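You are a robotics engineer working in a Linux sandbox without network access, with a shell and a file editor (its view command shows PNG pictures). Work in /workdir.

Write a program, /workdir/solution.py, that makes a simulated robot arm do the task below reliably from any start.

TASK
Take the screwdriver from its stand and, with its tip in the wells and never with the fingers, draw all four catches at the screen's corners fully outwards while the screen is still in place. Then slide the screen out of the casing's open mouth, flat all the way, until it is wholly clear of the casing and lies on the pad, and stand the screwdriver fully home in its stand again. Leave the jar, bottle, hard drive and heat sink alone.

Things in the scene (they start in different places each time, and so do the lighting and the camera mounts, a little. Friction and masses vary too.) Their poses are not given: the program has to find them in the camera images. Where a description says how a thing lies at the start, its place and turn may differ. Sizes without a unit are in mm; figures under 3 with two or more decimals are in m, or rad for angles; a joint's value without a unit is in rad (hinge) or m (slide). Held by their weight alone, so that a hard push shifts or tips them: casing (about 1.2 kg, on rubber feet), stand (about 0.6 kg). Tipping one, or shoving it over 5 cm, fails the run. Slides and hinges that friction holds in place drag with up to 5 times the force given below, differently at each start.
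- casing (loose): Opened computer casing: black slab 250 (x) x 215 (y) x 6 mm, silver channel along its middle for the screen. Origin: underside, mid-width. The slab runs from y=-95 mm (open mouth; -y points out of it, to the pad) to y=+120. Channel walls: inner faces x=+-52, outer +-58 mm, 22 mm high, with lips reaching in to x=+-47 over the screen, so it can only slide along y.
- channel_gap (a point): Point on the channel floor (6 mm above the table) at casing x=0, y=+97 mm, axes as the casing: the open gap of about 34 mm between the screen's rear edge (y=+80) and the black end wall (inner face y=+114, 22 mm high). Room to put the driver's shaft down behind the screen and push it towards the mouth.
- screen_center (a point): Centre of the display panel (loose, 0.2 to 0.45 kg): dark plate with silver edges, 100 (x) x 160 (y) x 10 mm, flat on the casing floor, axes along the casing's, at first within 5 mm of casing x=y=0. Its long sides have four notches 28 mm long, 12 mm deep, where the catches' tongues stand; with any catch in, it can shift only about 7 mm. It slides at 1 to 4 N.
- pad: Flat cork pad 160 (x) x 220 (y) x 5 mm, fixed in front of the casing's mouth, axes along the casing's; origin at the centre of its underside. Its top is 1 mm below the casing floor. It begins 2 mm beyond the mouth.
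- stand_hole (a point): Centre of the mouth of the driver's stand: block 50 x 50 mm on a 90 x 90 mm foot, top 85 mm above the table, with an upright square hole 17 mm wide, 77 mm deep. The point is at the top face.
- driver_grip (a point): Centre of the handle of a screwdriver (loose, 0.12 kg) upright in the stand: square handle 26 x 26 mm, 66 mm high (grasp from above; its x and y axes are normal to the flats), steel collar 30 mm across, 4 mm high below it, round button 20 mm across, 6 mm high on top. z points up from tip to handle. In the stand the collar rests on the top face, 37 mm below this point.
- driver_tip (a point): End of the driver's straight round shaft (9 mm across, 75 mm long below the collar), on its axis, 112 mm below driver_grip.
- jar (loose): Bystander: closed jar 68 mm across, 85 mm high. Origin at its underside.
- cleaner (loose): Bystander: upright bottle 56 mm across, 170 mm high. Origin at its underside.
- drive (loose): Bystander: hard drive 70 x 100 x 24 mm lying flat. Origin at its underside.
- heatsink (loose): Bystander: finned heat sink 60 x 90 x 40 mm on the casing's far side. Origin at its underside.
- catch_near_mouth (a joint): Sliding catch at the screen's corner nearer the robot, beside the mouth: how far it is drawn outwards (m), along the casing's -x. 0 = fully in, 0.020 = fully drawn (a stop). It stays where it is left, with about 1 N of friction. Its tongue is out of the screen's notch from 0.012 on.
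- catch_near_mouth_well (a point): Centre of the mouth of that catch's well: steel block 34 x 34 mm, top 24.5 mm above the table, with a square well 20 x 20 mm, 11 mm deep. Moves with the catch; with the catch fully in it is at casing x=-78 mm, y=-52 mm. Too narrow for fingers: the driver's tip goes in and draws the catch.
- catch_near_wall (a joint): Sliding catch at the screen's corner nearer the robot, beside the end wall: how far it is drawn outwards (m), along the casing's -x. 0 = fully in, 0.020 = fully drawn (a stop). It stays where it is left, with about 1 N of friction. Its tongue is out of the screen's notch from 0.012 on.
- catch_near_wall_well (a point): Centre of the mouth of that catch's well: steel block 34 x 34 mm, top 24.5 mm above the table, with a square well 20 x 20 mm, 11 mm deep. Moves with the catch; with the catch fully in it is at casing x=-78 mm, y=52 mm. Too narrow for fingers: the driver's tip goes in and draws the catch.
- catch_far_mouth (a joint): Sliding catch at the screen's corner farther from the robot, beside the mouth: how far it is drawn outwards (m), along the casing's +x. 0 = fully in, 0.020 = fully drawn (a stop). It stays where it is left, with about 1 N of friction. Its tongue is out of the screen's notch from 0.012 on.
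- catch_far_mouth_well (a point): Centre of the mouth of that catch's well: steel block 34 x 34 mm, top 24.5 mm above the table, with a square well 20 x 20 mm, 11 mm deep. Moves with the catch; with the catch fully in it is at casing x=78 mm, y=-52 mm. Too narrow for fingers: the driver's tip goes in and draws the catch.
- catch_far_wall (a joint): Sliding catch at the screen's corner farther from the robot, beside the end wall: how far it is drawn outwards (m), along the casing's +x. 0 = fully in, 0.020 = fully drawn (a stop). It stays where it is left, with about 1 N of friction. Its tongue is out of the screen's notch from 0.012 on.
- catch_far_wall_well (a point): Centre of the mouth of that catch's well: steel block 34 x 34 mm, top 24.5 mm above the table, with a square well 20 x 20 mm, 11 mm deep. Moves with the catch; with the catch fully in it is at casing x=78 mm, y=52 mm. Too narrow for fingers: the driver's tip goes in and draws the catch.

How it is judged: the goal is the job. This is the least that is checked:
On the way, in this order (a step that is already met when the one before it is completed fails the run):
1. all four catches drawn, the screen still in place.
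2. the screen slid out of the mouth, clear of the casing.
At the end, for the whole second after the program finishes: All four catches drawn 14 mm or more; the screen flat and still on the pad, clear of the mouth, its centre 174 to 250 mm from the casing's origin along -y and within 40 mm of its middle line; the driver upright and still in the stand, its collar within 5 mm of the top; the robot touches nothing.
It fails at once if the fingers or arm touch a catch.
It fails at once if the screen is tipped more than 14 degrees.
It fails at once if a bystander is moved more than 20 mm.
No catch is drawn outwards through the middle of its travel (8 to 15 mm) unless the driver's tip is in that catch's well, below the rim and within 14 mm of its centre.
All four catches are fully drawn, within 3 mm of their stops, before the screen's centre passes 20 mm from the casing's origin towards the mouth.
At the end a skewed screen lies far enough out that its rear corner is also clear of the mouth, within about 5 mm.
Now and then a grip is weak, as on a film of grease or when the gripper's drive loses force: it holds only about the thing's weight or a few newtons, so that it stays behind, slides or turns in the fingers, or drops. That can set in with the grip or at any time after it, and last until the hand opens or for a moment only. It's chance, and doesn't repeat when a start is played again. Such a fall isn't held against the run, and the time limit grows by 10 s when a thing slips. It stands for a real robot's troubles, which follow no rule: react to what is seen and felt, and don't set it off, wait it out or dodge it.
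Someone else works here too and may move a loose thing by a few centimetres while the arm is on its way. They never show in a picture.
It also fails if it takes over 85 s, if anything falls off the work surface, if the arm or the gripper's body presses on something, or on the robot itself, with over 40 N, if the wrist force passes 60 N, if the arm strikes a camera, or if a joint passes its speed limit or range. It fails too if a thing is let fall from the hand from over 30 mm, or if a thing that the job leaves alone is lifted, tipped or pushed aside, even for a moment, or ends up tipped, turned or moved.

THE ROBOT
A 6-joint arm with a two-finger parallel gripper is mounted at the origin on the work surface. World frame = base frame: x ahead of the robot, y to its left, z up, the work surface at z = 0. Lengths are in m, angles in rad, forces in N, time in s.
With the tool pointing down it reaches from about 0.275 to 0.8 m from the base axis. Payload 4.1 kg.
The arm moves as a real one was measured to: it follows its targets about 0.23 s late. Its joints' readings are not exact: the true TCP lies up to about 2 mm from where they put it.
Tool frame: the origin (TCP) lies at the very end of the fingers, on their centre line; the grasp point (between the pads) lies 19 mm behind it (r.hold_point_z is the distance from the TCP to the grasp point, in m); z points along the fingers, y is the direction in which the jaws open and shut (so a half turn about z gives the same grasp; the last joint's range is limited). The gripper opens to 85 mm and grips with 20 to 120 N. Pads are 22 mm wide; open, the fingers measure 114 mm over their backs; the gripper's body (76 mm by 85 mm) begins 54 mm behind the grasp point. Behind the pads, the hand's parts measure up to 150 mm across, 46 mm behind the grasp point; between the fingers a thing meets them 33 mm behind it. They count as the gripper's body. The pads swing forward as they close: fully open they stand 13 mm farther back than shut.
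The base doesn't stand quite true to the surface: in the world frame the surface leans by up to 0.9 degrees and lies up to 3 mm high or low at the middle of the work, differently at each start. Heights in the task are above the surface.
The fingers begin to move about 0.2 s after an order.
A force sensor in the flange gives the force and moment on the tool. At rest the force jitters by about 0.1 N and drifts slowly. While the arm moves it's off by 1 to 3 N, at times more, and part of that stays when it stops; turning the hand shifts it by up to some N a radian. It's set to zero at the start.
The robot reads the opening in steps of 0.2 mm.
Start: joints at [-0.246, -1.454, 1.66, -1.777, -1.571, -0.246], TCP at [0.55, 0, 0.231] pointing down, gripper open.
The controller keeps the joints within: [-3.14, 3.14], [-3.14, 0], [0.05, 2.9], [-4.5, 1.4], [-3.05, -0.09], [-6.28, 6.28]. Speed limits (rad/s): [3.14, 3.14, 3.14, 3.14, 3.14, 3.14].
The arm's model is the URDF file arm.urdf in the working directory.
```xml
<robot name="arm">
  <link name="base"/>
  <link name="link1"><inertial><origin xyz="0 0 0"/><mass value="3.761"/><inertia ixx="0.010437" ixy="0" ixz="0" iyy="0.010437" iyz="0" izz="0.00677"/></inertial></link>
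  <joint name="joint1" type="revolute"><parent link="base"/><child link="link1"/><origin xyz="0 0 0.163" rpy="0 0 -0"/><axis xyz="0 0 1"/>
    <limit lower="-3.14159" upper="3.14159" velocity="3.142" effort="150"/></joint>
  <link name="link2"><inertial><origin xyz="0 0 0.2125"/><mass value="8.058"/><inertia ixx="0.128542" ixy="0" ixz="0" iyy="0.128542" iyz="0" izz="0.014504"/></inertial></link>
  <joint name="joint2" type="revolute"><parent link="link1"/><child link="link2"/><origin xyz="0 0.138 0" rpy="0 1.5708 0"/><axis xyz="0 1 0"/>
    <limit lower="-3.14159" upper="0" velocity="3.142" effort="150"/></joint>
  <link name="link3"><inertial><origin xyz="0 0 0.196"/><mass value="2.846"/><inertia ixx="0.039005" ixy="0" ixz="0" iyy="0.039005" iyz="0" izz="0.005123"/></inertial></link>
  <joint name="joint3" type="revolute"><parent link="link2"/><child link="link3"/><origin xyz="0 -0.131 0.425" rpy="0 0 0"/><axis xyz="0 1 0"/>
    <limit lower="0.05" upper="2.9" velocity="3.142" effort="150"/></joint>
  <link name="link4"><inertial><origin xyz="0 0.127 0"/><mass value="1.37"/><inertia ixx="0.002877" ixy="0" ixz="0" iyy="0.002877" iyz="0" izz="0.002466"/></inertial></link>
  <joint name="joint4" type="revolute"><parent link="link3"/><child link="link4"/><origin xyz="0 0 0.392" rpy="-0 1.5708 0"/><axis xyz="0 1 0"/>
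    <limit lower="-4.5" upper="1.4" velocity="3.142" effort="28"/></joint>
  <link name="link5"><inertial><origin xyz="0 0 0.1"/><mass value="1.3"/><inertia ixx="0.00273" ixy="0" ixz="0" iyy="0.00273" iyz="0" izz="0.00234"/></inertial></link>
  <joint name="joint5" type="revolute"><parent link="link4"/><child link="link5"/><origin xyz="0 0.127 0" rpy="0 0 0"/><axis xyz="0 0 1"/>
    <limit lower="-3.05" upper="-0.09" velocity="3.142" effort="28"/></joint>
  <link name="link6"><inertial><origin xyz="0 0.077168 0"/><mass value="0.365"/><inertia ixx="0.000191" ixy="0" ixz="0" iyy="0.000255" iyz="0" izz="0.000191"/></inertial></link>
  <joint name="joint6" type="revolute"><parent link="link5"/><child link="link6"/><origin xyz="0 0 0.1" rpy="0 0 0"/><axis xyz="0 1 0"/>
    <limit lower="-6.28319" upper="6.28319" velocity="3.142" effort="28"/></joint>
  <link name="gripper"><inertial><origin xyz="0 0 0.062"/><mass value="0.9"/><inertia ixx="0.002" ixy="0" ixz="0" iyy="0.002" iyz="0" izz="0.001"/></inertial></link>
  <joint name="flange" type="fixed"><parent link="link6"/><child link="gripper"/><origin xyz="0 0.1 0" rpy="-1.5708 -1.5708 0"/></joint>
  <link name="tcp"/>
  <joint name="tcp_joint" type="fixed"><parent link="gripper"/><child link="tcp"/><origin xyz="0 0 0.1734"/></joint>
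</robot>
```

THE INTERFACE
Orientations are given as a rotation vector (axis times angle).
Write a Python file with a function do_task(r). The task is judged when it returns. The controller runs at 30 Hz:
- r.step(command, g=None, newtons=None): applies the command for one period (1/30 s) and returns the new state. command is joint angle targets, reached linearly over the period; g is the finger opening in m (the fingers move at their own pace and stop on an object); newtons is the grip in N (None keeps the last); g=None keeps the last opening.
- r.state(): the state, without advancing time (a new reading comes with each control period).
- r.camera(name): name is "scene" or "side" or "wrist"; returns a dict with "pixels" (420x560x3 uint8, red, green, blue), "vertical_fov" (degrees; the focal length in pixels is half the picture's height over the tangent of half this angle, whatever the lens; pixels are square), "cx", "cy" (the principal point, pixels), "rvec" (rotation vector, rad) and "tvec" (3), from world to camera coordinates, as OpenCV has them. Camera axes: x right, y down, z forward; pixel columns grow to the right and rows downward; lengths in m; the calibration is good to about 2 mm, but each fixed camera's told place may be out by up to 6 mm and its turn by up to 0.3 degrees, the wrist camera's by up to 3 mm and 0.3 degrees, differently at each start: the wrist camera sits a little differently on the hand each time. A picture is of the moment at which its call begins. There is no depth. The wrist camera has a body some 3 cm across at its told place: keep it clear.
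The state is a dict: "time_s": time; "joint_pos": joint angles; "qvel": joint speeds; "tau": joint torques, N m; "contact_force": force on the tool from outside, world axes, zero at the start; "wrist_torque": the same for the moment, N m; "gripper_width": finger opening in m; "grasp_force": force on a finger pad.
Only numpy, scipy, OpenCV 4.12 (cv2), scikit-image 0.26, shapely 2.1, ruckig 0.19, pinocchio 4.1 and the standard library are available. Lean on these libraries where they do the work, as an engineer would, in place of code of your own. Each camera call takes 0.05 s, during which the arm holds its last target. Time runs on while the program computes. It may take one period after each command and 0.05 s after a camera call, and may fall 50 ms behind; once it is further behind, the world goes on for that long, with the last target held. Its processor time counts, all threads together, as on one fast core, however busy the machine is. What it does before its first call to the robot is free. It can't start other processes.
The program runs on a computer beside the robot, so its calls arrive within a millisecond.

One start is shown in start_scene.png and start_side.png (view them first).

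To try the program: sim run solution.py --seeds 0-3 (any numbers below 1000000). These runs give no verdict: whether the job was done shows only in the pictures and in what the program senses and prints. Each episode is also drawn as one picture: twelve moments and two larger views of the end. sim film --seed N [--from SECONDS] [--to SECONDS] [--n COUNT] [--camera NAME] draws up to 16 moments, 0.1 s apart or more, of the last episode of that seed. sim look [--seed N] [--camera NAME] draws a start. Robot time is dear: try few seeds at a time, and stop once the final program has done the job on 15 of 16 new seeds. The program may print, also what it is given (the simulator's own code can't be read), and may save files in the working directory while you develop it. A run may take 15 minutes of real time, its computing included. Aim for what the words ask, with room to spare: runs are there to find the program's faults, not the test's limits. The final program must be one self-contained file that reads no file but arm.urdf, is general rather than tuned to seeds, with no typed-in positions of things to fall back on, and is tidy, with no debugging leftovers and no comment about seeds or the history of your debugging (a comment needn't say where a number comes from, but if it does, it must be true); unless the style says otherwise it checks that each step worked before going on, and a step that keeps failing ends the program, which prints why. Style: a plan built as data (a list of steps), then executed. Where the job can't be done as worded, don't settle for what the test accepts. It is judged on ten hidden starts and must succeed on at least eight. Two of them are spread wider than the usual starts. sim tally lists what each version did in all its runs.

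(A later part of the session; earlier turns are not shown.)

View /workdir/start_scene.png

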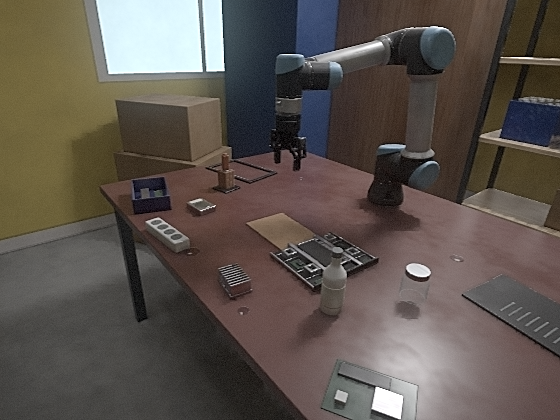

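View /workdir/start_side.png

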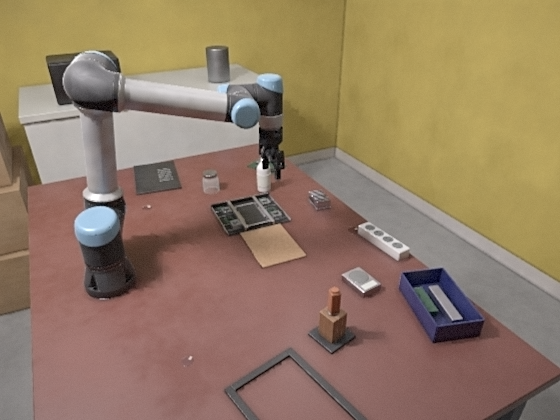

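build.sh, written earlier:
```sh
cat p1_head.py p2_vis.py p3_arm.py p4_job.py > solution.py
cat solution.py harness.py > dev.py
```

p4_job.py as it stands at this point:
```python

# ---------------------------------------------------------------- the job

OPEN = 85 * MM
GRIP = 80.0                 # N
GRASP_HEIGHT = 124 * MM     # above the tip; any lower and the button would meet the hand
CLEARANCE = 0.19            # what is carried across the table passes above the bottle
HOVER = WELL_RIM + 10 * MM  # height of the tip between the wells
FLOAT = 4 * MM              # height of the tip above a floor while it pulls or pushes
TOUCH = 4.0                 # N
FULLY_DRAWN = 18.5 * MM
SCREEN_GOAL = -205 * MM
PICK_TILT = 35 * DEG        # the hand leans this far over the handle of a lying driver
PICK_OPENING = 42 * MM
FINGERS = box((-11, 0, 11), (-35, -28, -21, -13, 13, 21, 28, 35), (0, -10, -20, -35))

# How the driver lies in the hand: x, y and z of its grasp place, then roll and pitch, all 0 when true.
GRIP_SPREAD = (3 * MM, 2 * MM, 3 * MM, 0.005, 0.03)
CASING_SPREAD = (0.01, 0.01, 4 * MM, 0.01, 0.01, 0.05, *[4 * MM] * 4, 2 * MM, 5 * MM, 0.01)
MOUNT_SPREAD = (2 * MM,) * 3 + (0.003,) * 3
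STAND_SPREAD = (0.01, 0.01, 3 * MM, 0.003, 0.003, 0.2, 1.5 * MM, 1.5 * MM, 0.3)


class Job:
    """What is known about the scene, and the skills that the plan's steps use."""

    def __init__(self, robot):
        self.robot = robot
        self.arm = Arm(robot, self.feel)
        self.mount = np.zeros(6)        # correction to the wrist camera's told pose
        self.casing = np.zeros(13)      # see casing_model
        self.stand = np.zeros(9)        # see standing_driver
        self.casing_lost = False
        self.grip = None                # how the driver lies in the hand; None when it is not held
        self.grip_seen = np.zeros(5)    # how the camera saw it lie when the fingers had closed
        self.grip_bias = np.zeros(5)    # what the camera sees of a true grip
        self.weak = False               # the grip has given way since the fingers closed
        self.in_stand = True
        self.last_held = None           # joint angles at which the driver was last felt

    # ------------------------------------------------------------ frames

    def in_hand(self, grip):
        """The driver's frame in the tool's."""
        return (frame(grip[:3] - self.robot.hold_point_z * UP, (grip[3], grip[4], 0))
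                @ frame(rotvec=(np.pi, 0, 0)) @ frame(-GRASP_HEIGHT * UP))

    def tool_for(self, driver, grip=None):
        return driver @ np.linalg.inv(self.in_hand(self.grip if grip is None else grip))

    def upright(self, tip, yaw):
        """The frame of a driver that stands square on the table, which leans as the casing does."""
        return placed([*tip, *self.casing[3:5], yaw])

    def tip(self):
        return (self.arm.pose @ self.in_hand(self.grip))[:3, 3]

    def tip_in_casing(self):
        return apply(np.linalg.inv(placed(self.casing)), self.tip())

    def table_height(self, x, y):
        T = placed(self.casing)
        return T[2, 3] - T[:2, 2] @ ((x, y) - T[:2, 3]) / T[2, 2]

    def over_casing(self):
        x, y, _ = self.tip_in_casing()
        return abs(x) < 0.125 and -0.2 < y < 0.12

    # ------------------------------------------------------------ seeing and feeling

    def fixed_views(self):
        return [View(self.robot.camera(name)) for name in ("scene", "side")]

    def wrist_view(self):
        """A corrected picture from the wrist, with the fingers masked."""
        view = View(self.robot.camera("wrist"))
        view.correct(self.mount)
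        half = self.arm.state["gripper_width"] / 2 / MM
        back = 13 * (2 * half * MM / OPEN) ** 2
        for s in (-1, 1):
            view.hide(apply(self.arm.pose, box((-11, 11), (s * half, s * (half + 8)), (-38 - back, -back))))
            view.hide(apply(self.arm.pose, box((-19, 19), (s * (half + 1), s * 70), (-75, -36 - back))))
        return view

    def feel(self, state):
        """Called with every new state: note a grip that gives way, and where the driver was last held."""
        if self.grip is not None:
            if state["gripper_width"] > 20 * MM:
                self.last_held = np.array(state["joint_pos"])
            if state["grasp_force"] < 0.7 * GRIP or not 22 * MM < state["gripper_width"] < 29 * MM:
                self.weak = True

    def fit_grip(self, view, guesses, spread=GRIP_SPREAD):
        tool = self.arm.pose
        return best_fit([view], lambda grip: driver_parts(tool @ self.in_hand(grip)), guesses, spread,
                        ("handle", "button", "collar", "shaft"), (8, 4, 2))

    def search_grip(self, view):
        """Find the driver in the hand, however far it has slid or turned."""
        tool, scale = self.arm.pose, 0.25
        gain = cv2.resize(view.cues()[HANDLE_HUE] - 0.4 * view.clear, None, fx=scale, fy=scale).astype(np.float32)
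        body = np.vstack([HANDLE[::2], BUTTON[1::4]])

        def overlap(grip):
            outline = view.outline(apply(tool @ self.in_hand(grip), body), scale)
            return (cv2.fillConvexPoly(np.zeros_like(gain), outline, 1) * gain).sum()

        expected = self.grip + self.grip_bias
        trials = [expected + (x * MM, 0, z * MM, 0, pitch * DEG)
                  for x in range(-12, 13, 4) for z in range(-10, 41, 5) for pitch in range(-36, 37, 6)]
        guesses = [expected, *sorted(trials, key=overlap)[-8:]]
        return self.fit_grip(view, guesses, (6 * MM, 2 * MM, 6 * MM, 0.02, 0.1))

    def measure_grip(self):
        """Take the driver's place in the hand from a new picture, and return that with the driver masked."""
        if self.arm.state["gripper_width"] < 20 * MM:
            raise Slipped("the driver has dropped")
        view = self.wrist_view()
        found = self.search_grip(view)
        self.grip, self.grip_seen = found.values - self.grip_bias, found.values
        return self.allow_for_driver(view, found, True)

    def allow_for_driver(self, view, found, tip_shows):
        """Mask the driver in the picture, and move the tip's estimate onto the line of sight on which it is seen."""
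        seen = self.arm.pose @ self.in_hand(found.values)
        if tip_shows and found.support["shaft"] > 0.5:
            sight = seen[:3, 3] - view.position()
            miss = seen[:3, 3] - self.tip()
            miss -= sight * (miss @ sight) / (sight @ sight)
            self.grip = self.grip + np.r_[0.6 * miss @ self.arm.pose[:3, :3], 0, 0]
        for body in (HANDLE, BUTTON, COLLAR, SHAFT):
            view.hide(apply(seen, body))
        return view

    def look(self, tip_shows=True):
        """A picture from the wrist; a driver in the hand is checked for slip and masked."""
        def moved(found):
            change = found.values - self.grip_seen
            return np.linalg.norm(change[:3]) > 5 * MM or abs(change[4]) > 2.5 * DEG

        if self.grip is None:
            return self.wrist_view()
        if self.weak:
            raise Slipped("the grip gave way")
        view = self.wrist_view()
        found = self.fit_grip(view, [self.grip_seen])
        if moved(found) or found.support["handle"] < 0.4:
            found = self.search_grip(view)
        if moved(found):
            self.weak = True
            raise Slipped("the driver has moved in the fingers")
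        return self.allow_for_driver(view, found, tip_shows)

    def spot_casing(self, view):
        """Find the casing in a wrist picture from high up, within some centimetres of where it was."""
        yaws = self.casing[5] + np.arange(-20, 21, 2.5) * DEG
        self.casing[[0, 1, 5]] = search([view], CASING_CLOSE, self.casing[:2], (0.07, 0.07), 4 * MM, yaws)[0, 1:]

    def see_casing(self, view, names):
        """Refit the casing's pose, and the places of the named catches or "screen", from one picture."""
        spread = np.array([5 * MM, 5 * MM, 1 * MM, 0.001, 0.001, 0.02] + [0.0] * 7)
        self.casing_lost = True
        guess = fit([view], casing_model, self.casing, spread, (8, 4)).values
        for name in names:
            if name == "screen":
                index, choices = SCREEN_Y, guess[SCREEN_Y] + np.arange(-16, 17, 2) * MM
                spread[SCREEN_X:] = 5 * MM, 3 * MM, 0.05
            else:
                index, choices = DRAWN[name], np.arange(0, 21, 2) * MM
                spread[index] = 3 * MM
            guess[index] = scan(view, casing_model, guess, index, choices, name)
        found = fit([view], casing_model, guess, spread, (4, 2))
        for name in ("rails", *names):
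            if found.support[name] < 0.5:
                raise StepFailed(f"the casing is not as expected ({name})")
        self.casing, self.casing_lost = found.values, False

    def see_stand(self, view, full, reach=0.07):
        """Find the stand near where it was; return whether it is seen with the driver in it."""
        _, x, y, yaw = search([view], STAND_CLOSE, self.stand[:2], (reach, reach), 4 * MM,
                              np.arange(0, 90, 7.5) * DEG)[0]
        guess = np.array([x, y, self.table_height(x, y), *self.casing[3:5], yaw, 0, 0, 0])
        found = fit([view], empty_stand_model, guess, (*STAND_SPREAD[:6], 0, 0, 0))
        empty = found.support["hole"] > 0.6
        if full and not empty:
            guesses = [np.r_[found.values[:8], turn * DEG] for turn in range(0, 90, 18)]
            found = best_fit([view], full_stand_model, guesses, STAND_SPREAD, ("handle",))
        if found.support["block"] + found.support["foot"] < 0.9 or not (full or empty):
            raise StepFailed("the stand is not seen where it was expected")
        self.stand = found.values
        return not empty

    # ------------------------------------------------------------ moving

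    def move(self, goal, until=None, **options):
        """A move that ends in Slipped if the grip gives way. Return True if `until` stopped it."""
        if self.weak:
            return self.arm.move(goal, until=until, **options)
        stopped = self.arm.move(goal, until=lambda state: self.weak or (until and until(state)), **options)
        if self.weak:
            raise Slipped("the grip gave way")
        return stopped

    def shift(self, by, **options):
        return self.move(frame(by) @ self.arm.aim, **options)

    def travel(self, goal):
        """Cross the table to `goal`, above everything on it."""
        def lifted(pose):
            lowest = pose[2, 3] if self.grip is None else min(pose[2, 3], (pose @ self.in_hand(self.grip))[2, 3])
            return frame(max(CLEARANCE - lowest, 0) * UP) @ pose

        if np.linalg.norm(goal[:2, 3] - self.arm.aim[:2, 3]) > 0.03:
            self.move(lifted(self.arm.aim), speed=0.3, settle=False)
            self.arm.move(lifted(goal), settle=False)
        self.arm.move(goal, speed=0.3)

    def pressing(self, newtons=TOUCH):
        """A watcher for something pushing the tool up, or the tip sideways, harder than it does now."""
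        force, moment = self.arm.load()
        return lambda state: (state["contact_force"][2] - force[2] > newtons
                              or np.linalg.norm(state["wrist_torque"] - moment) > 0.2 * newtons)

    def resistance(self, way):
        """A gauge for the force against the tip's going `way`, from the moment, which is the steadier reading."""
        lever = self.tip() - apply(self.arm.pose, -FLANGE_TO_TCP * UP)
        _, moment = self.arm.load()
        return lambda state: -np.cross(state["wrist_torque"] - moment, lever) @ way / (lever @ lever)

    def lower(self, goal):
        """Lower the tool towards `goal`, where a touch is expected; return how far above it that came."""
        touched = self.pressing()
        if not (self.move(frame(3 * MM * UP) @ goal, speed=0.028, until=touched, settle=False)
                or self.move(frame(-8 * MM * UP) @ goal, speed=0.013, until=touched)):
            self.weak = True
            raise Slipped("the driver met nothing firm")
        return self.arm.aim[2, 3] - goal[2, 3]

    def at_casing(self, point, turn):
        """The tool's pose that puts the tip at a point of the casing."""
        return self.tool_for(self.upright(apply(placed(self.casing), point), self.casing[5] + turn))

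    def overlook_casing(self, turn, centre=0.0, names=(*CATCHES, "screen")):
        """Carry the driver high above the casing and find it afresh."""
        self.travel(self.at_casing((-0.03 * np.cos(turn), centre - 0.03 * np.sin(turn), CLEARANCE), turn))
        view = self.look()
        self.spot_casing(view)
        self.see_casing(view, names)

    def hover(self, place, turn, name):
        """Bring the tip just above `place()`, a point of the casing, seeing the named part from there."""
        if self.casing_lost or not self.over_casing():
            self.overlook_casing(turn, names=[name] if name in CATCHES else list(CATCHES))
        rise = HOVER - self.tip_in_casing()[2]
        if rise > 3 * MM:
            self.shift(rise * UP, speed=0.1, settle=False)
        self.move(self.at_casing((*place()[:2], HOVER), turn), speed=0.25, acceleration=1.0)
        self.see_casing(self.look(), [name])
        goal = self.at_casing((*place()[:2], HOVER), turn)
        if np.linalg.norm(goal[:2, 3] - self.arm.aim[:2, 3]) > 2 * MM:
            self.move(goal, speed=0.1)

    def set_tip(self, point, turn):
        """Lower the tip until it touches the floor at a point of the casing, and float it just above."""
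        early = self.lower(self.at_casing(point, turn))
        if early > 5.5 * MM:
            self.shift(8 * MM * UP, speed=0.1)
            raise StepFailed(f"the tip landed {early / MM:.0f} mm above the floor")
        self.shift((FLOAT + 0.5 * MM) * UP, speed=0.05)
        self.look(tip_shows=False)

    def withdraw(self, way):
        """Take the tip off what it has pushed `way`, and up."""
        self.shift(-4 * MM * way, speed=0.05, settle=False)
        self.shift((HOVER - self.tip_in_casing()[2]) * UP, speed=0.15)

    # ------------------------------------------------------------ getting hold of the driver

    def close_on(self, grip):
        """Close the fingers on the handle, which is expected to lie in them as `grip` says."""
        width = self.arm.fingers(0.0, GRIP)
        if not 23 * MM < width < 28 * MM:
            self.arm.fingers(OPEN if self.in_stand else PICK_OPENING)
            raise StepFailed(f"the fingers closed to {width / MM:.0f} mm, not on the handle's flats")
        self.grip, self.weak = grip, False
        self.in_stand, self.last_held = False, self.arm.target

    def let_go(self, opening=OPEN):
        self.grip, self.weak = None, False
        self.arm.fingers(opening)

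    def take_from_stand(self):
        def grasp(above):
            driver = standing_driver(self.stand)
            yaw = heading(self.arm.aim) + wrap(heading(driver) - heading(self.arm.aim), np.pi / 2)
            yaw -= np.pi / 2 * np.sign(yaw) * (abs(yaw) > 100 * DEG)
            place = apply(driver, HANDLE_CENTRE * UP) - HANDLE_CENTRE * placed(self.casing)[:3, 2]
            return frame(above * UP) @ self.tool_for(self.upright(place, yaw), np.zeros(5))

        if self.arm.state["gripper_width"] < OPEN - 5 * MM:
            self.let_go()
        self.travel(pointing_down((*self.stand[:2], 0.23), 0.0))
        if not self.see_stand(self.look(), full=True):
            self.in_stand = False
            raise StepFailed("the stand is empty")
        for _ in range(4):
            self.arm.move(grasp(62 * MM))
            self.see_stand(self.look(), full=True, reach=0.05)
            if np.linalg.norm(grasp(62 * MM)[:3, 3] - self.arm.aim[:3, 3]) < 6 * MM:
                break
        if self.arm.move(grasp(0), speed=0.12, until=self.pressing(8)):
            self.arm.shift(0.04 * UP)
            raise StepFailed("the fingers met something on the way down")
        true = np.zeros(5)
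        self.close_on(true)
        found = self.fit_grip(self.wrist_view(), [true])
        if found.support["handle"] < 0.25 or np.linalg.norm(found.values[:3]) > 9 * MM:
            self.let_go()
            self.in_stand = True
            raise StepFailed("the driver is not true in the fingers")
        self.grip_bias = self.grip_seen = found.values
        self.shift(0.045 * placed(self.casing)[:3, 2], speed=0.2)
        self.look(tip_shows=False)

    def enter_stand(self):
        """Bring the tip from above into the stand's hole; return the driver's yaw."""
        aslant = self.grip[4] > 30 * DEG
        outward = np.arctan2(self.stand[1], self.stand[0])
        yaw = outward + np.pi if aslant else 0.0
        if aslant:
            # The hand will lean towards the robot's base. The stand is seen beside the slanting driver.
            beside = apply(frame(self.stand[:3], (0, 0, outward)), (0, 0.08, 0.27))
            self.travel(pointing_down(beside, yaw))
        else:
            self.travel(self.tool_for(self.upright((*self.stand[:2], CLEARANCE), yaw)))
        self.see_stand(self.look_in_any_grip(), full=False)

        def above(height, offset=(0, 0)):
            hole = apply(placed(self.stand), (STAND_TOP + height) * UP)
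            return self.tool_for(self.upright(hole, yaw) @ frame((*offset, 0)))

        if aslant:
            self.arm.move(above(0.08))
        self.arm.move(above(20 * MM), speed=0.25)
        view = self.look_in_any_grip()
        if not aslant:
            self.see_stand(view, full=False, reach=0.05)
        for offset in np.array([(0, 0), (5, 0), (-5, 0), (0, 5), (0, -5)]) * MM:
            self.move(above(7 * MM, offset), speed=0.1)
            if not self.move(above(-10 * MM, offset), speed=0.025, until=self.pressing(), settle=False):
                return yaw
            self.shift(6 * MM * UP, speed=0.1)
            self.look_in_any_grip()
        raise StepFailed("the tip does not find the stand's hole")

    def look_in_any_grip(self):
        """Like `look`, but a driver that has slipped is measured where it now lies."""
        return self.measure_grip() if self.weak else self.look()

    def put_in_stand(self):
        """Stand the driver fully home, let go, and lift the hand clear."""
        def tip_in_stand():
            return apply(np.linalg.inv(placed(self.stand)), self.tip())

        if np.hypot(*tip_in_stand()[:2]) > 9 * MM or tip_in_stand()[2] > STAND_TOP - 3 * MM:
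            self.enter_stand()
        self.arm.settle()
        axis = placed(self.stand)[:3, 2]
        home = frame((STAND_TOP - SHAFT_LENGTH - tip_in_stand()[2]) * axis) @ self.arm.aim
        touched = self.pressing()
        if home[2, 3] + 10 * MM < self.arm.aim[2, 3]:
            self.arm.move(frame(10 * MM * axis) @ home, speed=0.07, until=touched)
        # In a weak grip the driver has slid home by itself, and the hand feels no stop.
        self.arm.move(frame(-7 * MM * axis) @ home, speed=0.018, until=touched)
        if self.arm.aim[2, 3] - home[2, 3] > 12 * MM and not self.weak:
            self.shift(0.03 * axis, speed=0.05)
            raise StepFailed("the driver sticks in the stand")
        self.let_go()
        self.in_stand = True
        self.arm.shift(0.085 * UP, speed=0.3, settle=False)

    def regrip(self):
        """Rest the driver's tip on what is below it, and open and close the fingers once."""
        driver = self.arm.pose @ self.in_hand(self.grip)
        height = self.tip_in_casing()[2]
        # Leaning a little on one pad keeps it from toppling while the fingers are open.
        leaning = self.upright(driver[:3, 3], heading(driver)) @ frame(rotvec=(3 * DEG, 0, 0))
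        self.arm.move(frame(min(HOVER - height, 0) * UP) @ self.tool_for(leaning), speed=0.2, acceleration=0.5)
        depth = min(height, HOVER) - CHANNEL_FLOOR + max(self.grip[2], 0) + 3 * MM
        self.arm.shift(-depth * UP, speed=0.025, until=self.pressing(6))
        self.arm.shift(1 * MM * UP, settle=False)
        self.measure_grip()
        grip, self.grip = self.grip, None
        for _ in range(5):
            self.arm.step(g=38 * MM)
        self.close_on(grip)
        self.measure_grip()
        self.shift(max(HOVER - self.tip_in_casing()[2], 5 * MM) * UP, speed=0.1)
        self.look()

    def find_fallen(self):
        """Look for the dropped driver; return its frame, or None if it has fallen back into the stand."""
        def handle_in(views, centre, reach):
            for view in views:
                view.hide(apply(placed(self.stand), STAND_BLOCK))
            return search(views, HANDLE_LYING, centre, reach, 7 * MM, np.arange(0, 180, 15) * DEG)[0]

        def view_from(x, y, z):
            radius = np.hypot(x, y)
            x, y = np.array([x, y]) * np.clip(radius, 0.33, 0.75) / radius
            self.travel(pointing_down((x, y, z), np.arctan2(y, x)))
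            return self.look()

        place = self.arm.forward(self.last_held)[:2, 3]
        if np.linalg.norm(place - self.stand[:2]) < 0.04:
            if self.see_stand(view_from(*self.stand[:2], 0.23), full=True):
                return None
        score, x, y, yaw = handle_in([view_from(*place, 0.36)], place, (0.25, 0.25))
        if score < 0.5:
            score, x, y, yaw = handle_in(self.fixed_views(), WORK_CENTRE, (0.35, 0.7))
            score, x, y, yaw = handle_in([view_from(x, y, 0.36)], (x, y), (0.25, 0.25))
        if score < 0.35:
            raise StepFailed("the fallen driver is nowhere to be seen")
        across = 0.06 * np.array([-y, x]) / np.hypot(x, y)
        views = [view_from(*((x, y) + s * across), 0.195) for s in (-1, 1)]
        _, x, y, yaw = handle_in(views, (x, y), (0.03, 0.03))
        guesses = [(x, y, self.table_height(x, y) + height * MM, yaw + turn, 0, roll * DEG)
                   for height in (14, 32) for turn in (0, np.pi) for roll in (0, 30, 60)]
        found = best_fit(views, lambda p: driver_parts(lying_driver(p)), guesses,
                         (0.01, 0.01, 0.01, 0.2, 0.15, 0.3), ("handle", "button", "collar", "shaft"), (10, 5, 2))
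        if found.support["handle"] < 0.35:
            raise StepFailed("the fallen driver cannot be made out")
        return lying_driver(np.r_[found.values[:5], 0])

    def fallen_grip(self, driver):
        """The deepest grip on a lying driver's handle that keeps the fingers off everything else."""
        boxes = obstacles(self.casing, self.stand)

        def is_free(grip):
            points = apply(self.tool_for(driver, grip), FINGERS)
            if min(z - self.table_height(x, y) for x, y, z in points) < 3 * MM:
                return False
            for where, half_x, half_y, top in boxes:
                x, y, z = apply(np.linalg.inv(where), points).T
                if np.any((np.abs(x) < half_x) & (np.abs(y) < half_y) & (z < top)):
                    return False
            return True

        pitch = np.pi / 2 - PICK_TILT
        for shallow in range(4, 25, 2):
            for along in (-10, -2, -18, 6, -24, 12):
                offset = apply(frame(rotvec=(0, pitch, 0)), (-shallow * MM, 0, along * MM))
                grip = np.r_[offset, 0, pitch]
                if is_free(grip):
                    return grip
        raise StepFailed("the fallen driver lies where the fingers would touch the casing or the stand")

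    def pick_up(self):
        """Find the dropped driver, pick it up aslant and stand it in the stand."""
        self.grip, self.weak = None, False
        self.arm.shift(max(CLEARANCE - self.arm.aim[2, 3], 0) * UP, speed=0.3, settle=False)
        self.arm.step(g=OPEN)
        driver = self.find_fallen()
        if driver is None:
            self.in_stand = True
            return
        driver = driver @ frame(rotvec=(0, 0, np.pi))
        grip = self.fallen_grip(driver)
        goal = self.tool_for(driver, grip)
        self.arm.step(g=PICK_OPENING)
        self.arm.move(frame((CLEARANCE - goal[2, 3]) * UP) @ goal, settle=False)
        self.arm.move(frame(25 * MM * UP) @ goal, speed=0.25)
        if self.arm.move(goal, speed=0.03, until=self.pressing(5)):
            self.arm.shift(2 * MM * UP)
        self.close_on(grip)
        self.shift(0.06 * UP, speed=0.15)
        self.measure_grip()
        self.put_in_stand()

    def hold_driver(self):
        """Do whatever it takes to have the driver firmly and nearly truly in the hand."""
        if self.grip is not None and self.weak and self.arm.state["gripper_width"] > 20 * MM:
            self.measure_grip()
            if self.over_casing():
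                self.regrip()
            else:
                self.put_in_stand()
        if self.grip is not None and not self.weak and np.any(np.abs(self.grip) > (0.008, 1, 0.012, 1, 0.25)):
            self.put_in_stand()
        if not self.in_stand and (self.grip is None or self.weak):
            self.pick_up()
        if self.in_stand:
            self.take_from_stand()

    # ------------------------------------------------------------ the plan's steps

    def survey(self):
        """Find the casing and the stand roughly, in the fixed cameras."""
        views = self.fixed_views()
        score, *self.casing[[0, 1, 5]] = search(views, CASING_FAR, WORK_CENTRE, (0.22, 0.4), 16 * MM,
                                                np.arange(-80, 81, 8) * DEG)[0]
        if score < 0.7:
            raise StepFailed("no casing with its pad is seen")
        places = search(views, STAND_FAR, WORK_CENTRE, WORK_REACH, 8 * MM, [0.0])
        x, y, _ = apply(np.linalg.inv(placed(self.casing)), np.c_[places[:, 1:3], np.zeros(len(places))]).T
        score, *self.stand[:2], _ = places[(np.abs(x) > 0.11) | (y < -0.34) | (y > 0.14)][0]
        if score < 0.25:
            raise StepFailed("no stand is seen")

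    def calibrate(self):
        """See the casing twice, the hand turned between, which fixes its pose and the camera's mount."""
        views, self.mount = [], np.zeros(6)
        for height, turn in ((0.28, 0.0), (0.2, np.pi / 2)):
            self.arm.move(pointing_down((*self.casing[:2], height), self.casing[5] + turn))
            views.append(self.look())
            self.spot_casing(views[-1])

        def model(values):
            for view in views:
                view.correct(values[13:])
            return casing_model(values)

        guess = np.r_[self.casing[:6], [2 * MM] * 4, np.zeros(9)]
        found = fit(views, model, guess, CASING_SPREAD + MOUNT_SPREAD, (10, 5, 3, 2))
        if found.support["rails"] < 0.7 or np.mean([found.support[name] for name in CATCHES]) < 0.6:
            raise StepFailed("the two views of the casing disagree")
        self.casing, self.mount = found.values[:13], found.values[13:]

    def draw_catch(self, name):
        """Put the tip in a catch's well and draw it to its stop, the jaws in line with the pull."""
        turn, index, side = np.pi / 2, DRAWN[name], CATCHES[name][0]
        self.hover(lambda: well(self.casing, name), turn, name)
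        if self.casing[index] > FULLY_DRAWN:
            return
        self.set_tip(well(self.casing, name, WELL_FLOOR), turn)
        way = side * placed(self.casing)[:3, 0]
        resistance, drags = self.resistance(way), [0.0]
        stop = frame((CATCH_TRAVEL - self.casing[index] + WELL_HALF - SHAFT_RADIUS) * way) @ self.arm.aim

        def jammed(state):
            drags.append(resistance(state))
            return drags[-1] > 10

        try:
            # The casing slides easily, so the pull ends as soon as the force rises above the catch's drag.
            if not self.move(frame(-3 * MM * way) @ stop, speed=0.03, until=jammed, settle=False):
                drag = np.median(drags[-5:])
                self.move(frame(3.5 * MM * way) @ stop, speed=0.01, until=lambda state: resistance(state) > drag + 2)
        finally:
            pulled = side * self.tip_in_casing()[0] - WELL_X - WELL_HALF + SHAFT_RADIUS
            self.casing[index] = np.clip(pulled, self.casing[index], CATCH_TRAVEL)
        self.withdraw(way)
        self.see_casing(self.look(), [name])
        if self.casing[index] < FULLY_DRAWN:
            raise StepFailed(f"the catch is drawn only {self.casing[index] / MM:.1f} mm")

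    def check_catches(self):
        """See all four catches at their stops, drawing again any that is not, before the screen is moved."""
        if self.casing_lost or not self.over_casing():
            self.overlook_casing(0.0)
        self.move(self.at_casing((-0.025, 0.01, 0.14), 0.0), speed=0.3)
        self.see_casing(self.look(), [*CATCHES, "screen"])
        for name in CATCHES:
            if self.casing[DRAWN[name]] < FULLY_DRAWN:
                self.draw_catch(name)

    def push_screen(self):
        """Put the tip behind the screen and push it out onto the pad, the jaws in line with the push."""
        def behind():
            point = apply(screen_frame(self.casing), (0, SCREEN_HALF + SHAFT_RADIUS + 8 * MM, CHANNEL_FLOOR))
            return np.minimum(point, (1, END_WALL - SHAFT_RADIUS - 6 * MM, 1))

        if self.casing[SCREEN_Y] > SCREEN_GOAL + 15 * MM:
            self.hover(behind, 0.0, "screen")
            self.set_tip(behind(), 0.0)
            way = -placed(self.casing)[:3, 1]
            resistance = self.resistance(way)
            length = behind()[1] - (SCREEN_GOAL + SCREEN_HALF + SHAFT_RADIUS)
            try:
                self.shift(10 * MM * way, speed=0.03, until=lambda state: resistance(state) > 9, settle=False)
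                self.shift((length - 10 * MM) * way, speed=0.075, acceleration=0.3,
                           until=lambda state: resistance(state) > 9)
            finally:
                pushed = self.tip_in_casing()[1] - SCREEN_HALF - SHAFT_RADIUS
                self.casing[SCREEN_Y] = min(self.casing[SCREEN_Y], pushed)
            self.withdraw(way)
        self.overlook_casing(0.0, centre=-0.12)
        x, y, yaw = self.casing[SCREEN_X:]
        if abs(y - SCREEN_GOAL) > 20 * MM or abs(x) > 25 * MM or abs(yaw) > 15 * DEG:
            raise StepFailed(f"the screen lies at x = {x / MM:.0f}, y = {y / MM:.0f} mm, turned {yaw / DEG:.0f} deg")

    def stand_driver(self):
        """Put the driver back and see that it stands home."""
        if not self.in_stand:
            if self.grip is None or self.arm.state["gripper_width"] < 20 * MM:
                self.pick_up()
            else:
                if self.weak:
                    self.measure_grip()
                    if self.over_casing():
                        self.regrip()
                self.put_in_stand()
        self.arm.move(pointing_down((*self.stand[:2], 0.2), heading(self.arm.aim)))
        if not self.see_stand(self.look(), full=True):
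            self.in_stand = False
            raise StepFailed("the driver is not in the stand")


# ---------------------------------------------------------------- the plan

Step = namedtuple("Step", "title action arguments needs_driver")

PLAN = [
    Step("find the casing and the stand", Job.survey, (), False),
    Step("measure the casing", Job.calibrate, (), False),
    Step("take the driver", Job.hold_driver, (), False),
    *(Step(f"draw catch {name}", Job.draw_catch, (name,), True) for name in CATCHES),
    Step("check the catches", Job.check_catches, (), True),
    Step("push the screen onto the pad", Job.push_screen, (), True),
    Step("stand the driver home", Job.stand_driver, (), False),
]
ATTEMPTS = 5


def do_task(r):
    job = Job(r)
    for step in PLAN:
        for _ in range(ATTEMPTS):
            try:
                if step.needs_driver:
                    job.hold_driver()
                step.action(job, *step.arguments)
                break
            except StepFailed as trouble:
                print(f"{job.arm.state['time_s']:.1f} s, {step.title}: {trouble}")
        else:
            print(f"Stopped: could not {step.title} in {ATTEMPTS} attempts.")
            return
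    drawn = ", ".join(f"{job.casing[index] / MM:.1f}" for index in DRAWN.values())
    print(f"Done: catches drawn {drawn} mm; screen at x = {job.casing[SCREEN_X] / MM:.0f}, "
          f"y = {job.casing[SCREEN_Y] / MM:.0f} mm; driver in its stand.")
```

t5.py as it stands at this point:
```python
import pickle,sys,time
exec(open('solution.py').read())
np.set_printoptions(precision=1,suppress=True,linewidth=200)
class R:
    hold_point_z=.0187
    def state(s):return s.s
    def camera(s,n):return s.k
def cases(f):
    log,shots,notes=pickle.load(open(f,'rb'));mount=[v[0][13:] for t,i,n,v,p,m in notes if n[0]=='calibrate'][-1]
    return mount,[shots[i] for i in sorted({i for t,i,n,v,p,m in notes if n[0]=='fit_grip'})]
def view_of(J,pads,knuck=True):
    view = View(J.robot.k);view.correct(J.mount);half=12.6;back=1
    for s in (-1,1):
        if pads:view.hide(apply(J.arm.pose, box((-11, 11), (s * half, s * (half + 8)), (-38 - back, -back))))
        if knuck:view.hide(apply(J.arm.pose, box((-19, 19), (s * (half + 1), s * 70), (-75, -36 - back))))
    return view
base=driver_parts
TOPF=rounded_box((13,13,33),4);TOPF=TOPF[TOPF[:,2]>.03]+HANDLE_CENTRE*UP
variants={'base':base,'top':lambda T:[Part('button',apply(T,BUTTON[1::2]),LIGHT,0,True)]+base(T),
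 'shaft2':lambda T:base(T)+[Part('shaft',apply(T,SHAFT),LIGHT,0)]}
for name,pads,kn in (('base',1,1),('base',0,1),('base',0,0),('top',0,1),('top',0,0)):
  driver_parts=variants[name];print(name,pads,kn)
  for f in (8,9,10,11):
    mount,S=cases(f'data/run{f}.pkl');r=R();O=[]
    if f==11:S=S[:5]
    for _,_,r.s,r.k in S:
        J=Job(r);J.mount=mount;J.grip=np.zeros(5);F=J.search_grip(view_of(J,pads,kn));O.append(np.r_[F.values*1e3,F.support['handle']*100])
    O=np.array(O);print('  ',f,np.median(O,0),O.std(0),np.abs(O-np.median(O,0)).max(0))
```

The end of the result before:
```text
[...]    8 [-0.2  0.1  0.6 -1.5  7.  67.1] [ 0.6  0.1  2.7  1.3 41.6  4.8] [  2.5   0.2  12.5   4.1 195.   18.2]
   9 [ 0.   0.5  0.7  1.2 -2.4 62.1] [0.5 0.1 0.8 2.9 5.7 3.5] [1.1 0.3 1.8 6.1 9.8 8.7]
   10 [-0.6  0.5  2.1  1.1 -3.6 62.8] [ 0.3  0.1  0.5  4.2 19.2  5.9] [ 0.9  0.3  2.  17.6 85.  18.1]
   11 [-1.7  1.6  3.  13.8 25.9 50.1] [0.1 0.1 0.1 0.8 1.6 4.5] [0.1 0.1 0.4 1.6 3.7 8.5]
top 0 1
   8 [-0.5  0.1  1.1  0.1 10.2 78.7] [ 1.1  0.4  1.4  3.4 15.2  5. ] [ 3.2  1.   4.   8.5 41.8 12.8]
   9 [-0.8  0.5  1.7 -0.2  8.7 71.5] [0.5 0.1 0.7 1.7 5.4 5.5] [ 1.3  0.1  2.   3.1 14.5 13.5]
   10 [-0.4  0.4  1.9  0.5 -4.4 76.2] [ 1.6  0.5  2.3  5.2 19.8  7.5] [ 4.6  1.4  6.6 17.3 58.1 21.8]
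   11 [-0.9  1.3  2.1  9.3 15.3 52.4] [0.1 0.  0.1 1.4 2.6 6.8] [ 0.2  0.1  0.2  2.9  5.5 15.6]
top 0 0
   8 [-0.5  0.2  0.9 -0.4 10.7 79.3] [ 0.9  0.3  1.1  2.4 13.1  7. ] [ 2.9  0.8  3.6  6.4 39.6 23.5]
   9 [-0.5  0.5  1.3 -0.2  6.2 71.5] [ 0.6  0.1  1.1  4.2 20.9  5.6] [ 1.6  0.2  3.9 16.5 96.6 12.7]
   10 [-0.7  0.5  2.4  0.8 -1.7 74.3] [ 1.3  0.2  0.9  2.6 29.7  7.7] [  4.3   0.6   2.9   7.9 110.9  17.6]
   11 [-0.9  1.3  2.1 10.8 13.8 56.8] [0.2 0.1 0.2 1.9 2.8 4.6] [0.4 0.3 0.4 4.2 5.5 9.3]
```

```bash
cd /workdir; python - <<'E'
s=open('p4_job.py').read()
def rep(a,b,n=1):
    global s
    assert s.count(a)>=1,a
    s=s.replace(a,b)
a=s.index('    def wrist_view(self)');b=s.index('    def spot_casing')
s=s[:a]+'''    def wrist_view(self):
        view = View(self.robot.camera("wrist"))
        view.correct(self.mount)
        return view

    def hide_fingers(self, view):
        half = self.arm.state["gripper_width"] / 2 / MM
        back = 13 * (2 * half * MM / OPEN) ** 2
        for s in (-1, 1):
            view.hide(apply(self.arm.pose, box((-11, 11), (s * half, s * (half + 8)), (-38 - back, -back))))
            view.hide(apply(self.arm.pose, box((-19, 19), (s * (half + 1), s * 70), (-75, -36 - back))))
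        return view

    def feel(self, state):
        """Called with every new state: note a grip that gives way, and where the driver was last held."""
        if self.grip is not None:
            if state["gripper_width"] > EMPTY:
                self.last_held = np.array(state["joint_pos"])
            if state["grasp_force"] < 0.85 * GRIP or abs(state["gripper_width"] - self.grip_width) > 3 * MM:
                self.weak = True

    def seen_in_hand(self, grip):
        """The held driver's frame in the world, its spin included."""
        return self.arm.pose @ self.in_hand(grip) @ frame(rotvec=grip[5] * UP)

    def fit_grip(self, view, guesses, looseness=1.0):
        """Fit the driver in the hand. The first guess is the expected one, and wins when it is nearly the best."""
        def model(grip):
            return driver_parts(self.seen_in_hand(grip))[:-1 if shaft_hidden else None]

        def merit(found):
            return (sum(found.support.values()) + 2 * found.support["handle"]) / (len(found.support) + 2)

        shaft_hidden = self.tip_in_hole()
        spread = looseness * np.array(GRIP_SPREAD)
        if self.aslant():
            spread[[3, 5]] = 0.05, 0.2
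        expected, *others = (fit([view], model, guess, spread, (8, 4, 2)) for guess in guesses)
        return max([expected, *(found for found in others if merit(found) > merit(expected) + 0.06)], key=merit)

    def search_grip(self, view):
        """Find the driver in the hand, however far it has slid or turned."""
        scale = 0.25
        gain = cv2.resize(view.cues()[HANDLE_HUE] - 0.4, None, fx=scale, fy=scale, interpolation=cv2.INTER_AREA)
        tool, body = self.arm.pose, np.vstack([HANDLE[::2], BUTTON[1::4]])

        def overlap(grip):
            outline = view.outline(apply(tool @ self.in_hand(grip), body), scale)
            return (cv2.fillConvexPoly(np.zeros_like(gain), outline, 1) * gain).sum()

        expected = self.grip + self.grip_bias
        trials = [expected + (x * MM, 0, z * MM, 0, pitch * DEG, 0)
                  for x in range(-12, 13, 4) for z in range(-10, 41, 5) for pitch in range(-36, 37, 6)]
        return self.fit_grip(view, [expected, *sorted(trials, key=overlap)[-8:]], looseness=2)

    def measure_grip(self):
        """Take the driver's place in the hand from a new picture, and return that with the hand masked."""
        if self.arm.state["gripper_width"] < EMPTY:
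            raise Slipped("the driver has dropped")
        view = self.wrist_view()
        found = self.search_grip(view)
        self.grip, self.grip_seen = found.values - self.grip_bias, found.values
        return self.allow_for_driver(view, found)

    def allow_for_driver(self, view, found):
        """Mask driver and fingers, and draw the tip's estimate towards the line of sight on which it is seen."""
        seen = self.seen_in_hand(found.values)
        if found.support.get("shaft", 0) > 0.5:
            sight = seen[:3, 3] - view.position()
            miss = seen[:3, 3] - self.tip()
            miss -= sight * (miss @ sight) / (sight @ sight)
            self.grip = self.grip + np.r_[0.6 * miss @ self.arm.pose[:3, :3], 0, 0, 0]
        for body in (HANDLE, BUTTON, COLLAR, SHAFT):
            view.hide(apply(seen, body))
        return self.hide_fingers(view)

    def look(self):
        """A picture from the wrist with the hand masked; a driver in it is checked for slip."""
        def moved(found):
            change = found.values - self.grip_seen
            return np.linalg.norm(change[:3]) > 5 * MM or abs(change[4]) > 2.5 * DEG

        if self.grip is None:
            return self.hide_fingers(self.wrist_view())
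        if self.weak:
            raise Slipped("the grip gave way")
        view = self.wrist_view()
        found = self.fit_grip(view, [self.grip_seen])
        if moved(found) or found.support["handle"] < 0.45:
            found = self.search_grip(view)
        if moved(found):
            self.weak = True
            raise Slipped("the driver has moved in the fingers")
        return self.allow_for_driver(view, found)

'''+s[b:]
rep('''    def table_height(self''','''    def tip_in_stand(self):
        return apply(np.linalg.inv(placed(self.stand)), self.tip())

    def tip_in_hole(self):
        x, y, z = self.tip_in_stand()
        return np.hypot(x, y) < 12 * MM and z < STAND_TOP - 3 * MM

    def aslant(self):
        return self.grip[4] > 30 * DEG

    def table_height(self''')
rep('''        def tip_in_stand():
            return apply(np.linalg.inv(placed(self.stand)), self.tip())

        if np.hypot(*tip_in_stand()[:2]) > 9 * MM or tip_in_stand()[2] > STAND_TOP - 3 * MM:''','''        if not self.tip_in_hole():''')
rep("SHAFT_LENGTH - tip_in_stand()","SHAFT_LENGTH - self.tip_in_stand()")
rep("aslant = self.grip[4] > 30 * DEG\n        outward","aslant = self.aslant()\n        outward")
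rep("tip_shows=False","");rep("np.zeros(5)","np.zeros(6)")
rep('''["gripper_width"] < 20 * MM''','''["gripper_width"] < EMPTY''');rep('''["gripper_width"] > 20 * MM''','''["gripper_width"] > EMPTY''')
rep("GRIP = 80.0 ","EMPTY = 18 * MM             # fingers closer than this hold nothing\nGRIP = 80.0 ")
rep('''# How the driver lies in the hand: x, y and z of its grasp place, then roll and pitch, all 0 when true.
GRIP_SPREAD = (3 * MM, 2 * MM, 3 * MM, 0.005, 0.03)''','''# A grip is how the driver lies in the hand: x, y and z of its grasp place, its roll and pitch, and
# its spin about its own axis; all are 0 when it is held true.
GRIP_SPREAD = (3 * MM, 1.5 * MM, 3 * MM, 0.005, 0.04, 0)''')
rep("        self.weak = False    ","        self.grip_width = 0.0\n        self.regrips = 0\n        self.weak = False    ")
rep('''        if not 23 * MM < width < 28 * MM:
            self.arm.fingers(OPEN if self.in_stand else PICK_OPENING)
            raise StepFailed(f"the fingers closed to {width / MM:.0f} mm, not on the handle's flats")
        self.grip, self.weak = grip, False''','''        if not 22 * MM < width < (28 if self.in_stand else 36) * MM:
            self.arm.fingers(OPEN if self.in_stand else PICK_OPENING)
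            raise StepFailed(f"the fingers closed to {width / MM:.0f} mm, not on the handle")
        self.grip, self.grip_width, self.weak = grip, width, False''')
rep('''        depth = min(height, HOVER) - CHANNEL_FLOOR + max(self.grip[2], 0) + 3 * MM
        self.arm.shift(-depth * UP, speed=0.025, until=self.pressing(6))
        self.arm.shift(1 * MM * UP, settle=False)
        self.measure_grip()
        grip, self.grip = self.grip, None
        for _ in range(5):
            self.arm.step(g=38 * MM)
''','''        depth = min(height, HOVER) - CHANNEL_FLOOR + 6 * MM
        self.arm.shift(-depth * UP, speed=0.018, until=self.pressing(2.5))
        # A weak grip lets the hand slide back down the handle, to where it should hold it.
        self.measure_grip()
        if self.grip[2] > 3 * MM:
            self.arm.shift(-self.grip[2] * UP, speed=0.018, until=self.pressing(7))
            self.measure_grip()
        grip, self.grip = self.grip, None
        self.regrips += 1
        for _ in range(min(1 + self.regrips, 4)):
            self.arm.step(g=40 * MM)
''')
rep("(0.008, 1, 0.012, 1, 0.25)","(0.008, 1, 0.012, 1, 0.25, 1)")
a=s.index('        guesses = [(x, y, self.table_height');b=s.index('    def pick_up')
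s=s[:a]+'''        guesses = [(x, y, self.table_height(x, y) + height * MM, yaw + turn, 0, roll * DEG)
                   for height in (14, 32) for turn in (0, np.pi) for roll in (0, 30, 60)]
        for _ in range(2):
            found = best_fit(views, lambda p: driver_parts(lying_driver(p)), guesses,
                             (0.01, 0.01, 0.01, 0.2, 0.15, 0.3), ("handle", "button", "collar", "shaft"), (9, 4, 2))
            guesses = [found.values + np.array([0, 0, 0, turn, slope, 0]) * DEG
                       for turn, slope in ((0, 0), (-4, 0), (4, 0), (0, -10), (0, 10))]
        if found.support["handle"] < 0.3:
            raise StepFailed("the fallen driver cannot be made out")
        return found.values

    def fallen_grip(self, lying):
        """The best grip on a lying driver that keeps the fingers off everything else, and the tool's pose for it."""
        table = np.linalg.inv(placed(self.casing))
        boxes = [(np.linalg.inv(where), *size) for where, *size in obstacles(self.casing, self.stand)]

        def is_free(tool):
            for where, half_x, half_y, top in [(table, np.inf, np.inf, 3 * MM), *boxes]:
                x, y, z = apply(where @ tool, FINGERS).T
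                if np.any((np.abs(x) < half_x) & (np.abs(y) < half_y) & (z < top)):
                    return False
            return True

        pitch, roll = np.pi / 2 - PICK_TILT, wrap(lying[5], np.pi / 2)
        choices = [(shallow * MM, along * MM, spin) for shallow in range(4, 25, 2)
                   for along in range(-26, 11, 6) for spin in (0, roll / 2, roll)]
        for shallow, along, spin in sorted(choices, key=lambda c: c[0] + 0.15 * abs(c[1] + 8 * MM) + 0.02 * abs(c[2])):
            grip = np.r_[apply(frame(rotvec=(0, pitch, 0)), (-shallow, 0, along)), 0, pitch, spin]
            tool = self.tool_for(lying_driver(np.r_[lying[:5], roll - spin + np.pi]), grip)
            if is_free(tool):
                return grip, tool
        raise StepFailed("the fallen driver lies where the fingers would touch the casing or the stand")

'''+s[b:]
rep('''        driver = self.find_fallen()
        if driver is None:
            self.in_stand = True
            return
        driver = driver @ frame(rotvec=(0, 0, np.pi))
        grip = self.fallen_grip(driver)
        goal = self.tool_for(driver, grip)
''','''        lying = self.find_fallen()
        if lying is None:
            self.in_stand = True
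            return
        grip, goal = self.fallen_grip(lying)
''')
rep("return its frame, or None if it has fallen back into the stand.","return its values for `lying_driver`, or None if it is in the stand.")
rep("        self.shift(0.06 * UP, speed=0.15)\n","        self.grip_bias = np.zeros(6)\n        self.shift(0.06 * UP, speed=0.15)\n")
rep("ATTEMPTS = 5","ATTEMPTS = 8")
open('p4_job.py','w').write(s)
E
sh build.sh
python - <<'E'
s=open('/workdir/t5.py').read()
s=s[:s.index('def view_of')]+'''
for f in (8,9,10,11):
    mount,S=cases(f'data/run{f}.pkl');r=R();O=[];notes=pickle.load(open(f'data/run{f}.pkl','rb'))[2]
    for _,_,r.s,r.k in S:
        J=Job(r);J.mount=mount;J.grip=np.zeros(6);J.stand=[v[0] for t,i,n,v,p,m in notes if n[0]=='see_stand'][0];t=time.time()
        F=J.search_grip(J.wrist_view());O.append(np.r_[F.values[:5]*1e3,F.support['handle']*100,J.tip_in_hole(),time.time()-t])
    O=np.array(O)
    if f==11:print(O)
    else:print(f,np.median(O,0),O.std(0),np.abs(O-np.median(O,0)).max(0));print(O[O[:,6]>0])
'''
open('/workdir/t5.py','w').write(s)
E
python t5.py
```

```text
8 [-0.3  0.1  0.7 -1.   7.3 67.3  0.   0.4] [0.2 0.1 0.3 1.1 3.9 2.9 0.3 0. ] [ 0.7  0.2  0.6  2.7 11.   5.9  1.   0.1]
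[[-1.   0.3  1.  -0.4 18.3 73.2  1.   0.4]
 [-1.   0.3  1.1  0.5 16.2 72.7  1.   0.3]]
9 [-0.1  0.6  0.8  1.3 -0.5 62.2  0.   0.3] [0.6 0.1 0.8 2.8 5.9 3.5 0.3 0. ] [ 1.3  0.2  1.9  6.  11.1  8.7  1.   0.1]
[[ 0.4  0.5  0.2 -0.2 -6.6 66.7  1.   0.4]
 [ 0.3  0.6  0.1  1.6 -3.4 61.   1.   0.4]]
10 [-0.6  0.6  2.1  1.1 -2.8 62.7  0.   0.3] [0.3 0.1 0.5 2.  4.6 3.6 0.4 0. ] [ 1.   0.2  1.2  5.3 16.   7.6  1.   0.1]
[[ -0.1   0.4   1.5  -0.1 -12.3  60.8   1.    0.4]
 [  0.4   0.3   0.8   0.5 -18.8  62.7   1.    0.3]
 [ -0.2   0.5   1.6   0.2 -10.7  62.1   1.    0.4]
 [ -0.4   0.5   1.8   1.1  -7.5  60.7   1.    0.4]]
[[  -1.9    1.7    3.4   13.2   29.    54.5    1.     0.4]
 [  -1.8    1.6    3.2   12.3   25.    50.4    1.     0.4]
 [  -1.5    1.6    2.9   12.9   21.5   44.9    0.     0.3]
 [  -2.     1.7    3.5   12.1   25.9   47.5    0.     0.4]
 [  -1.9    1.8    3.1   11.5   28.3   58.4    0.     0.3]
 [  -2.5    1.9    4.    17.7   30.2   58.7    0.     0.3]
 [   2.7    1.7    3.4   11.5  -15.    58.     0.     0.4]
 [   3.3    1.4    2.5   11.   -22.9   65.3    0.     0.3]
 [   2.7    1.6   -6.    15.5   -6.1   53.3    0.     0.4]
 [   3.7    1.6   -3.1   10.9  -11.3   39.4    0.     0.4]
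 [   5.6    1.4   -5.9    9.1  -36.2   49.5    0.     0.4]
 [   4.7    1.7   -9.5   17.   -18.9   52.9    0.     0.4]
 [  10.3    1.6  -10.6   10.4  -78.7   45.7    0.     0.3]
 [   7.8    1.9   -6.6   13.2  -41.6   37.8    0.     0.4]
 [  10.2    1.7  -10.4   14.5  -74.3   48.8    0.     0.3]
 [   9.5    2.    -9.2   15.7  -67.9   45.8    0.     0.3]
 [  11.6    1.3   -9.     3.9  -84.9   42.2    0.     0.3]
 [  12.8    1.3  -10.8    5.6 -103.2   40.9    0.     0.3]
 [   9.4    1.8   -6.     5.1  -72.7   47.4    0.     0.3]
 [   9.6    1.8   -6.1    1.4  -70.4   50.8    0.     0.3]
 [  -2.7    2.     3.7    4.6   37.5   64.4    1.     0.3]
 [  -2.2    1.9    3.     2.6   33.5   58.5    1.     0.3]]
```

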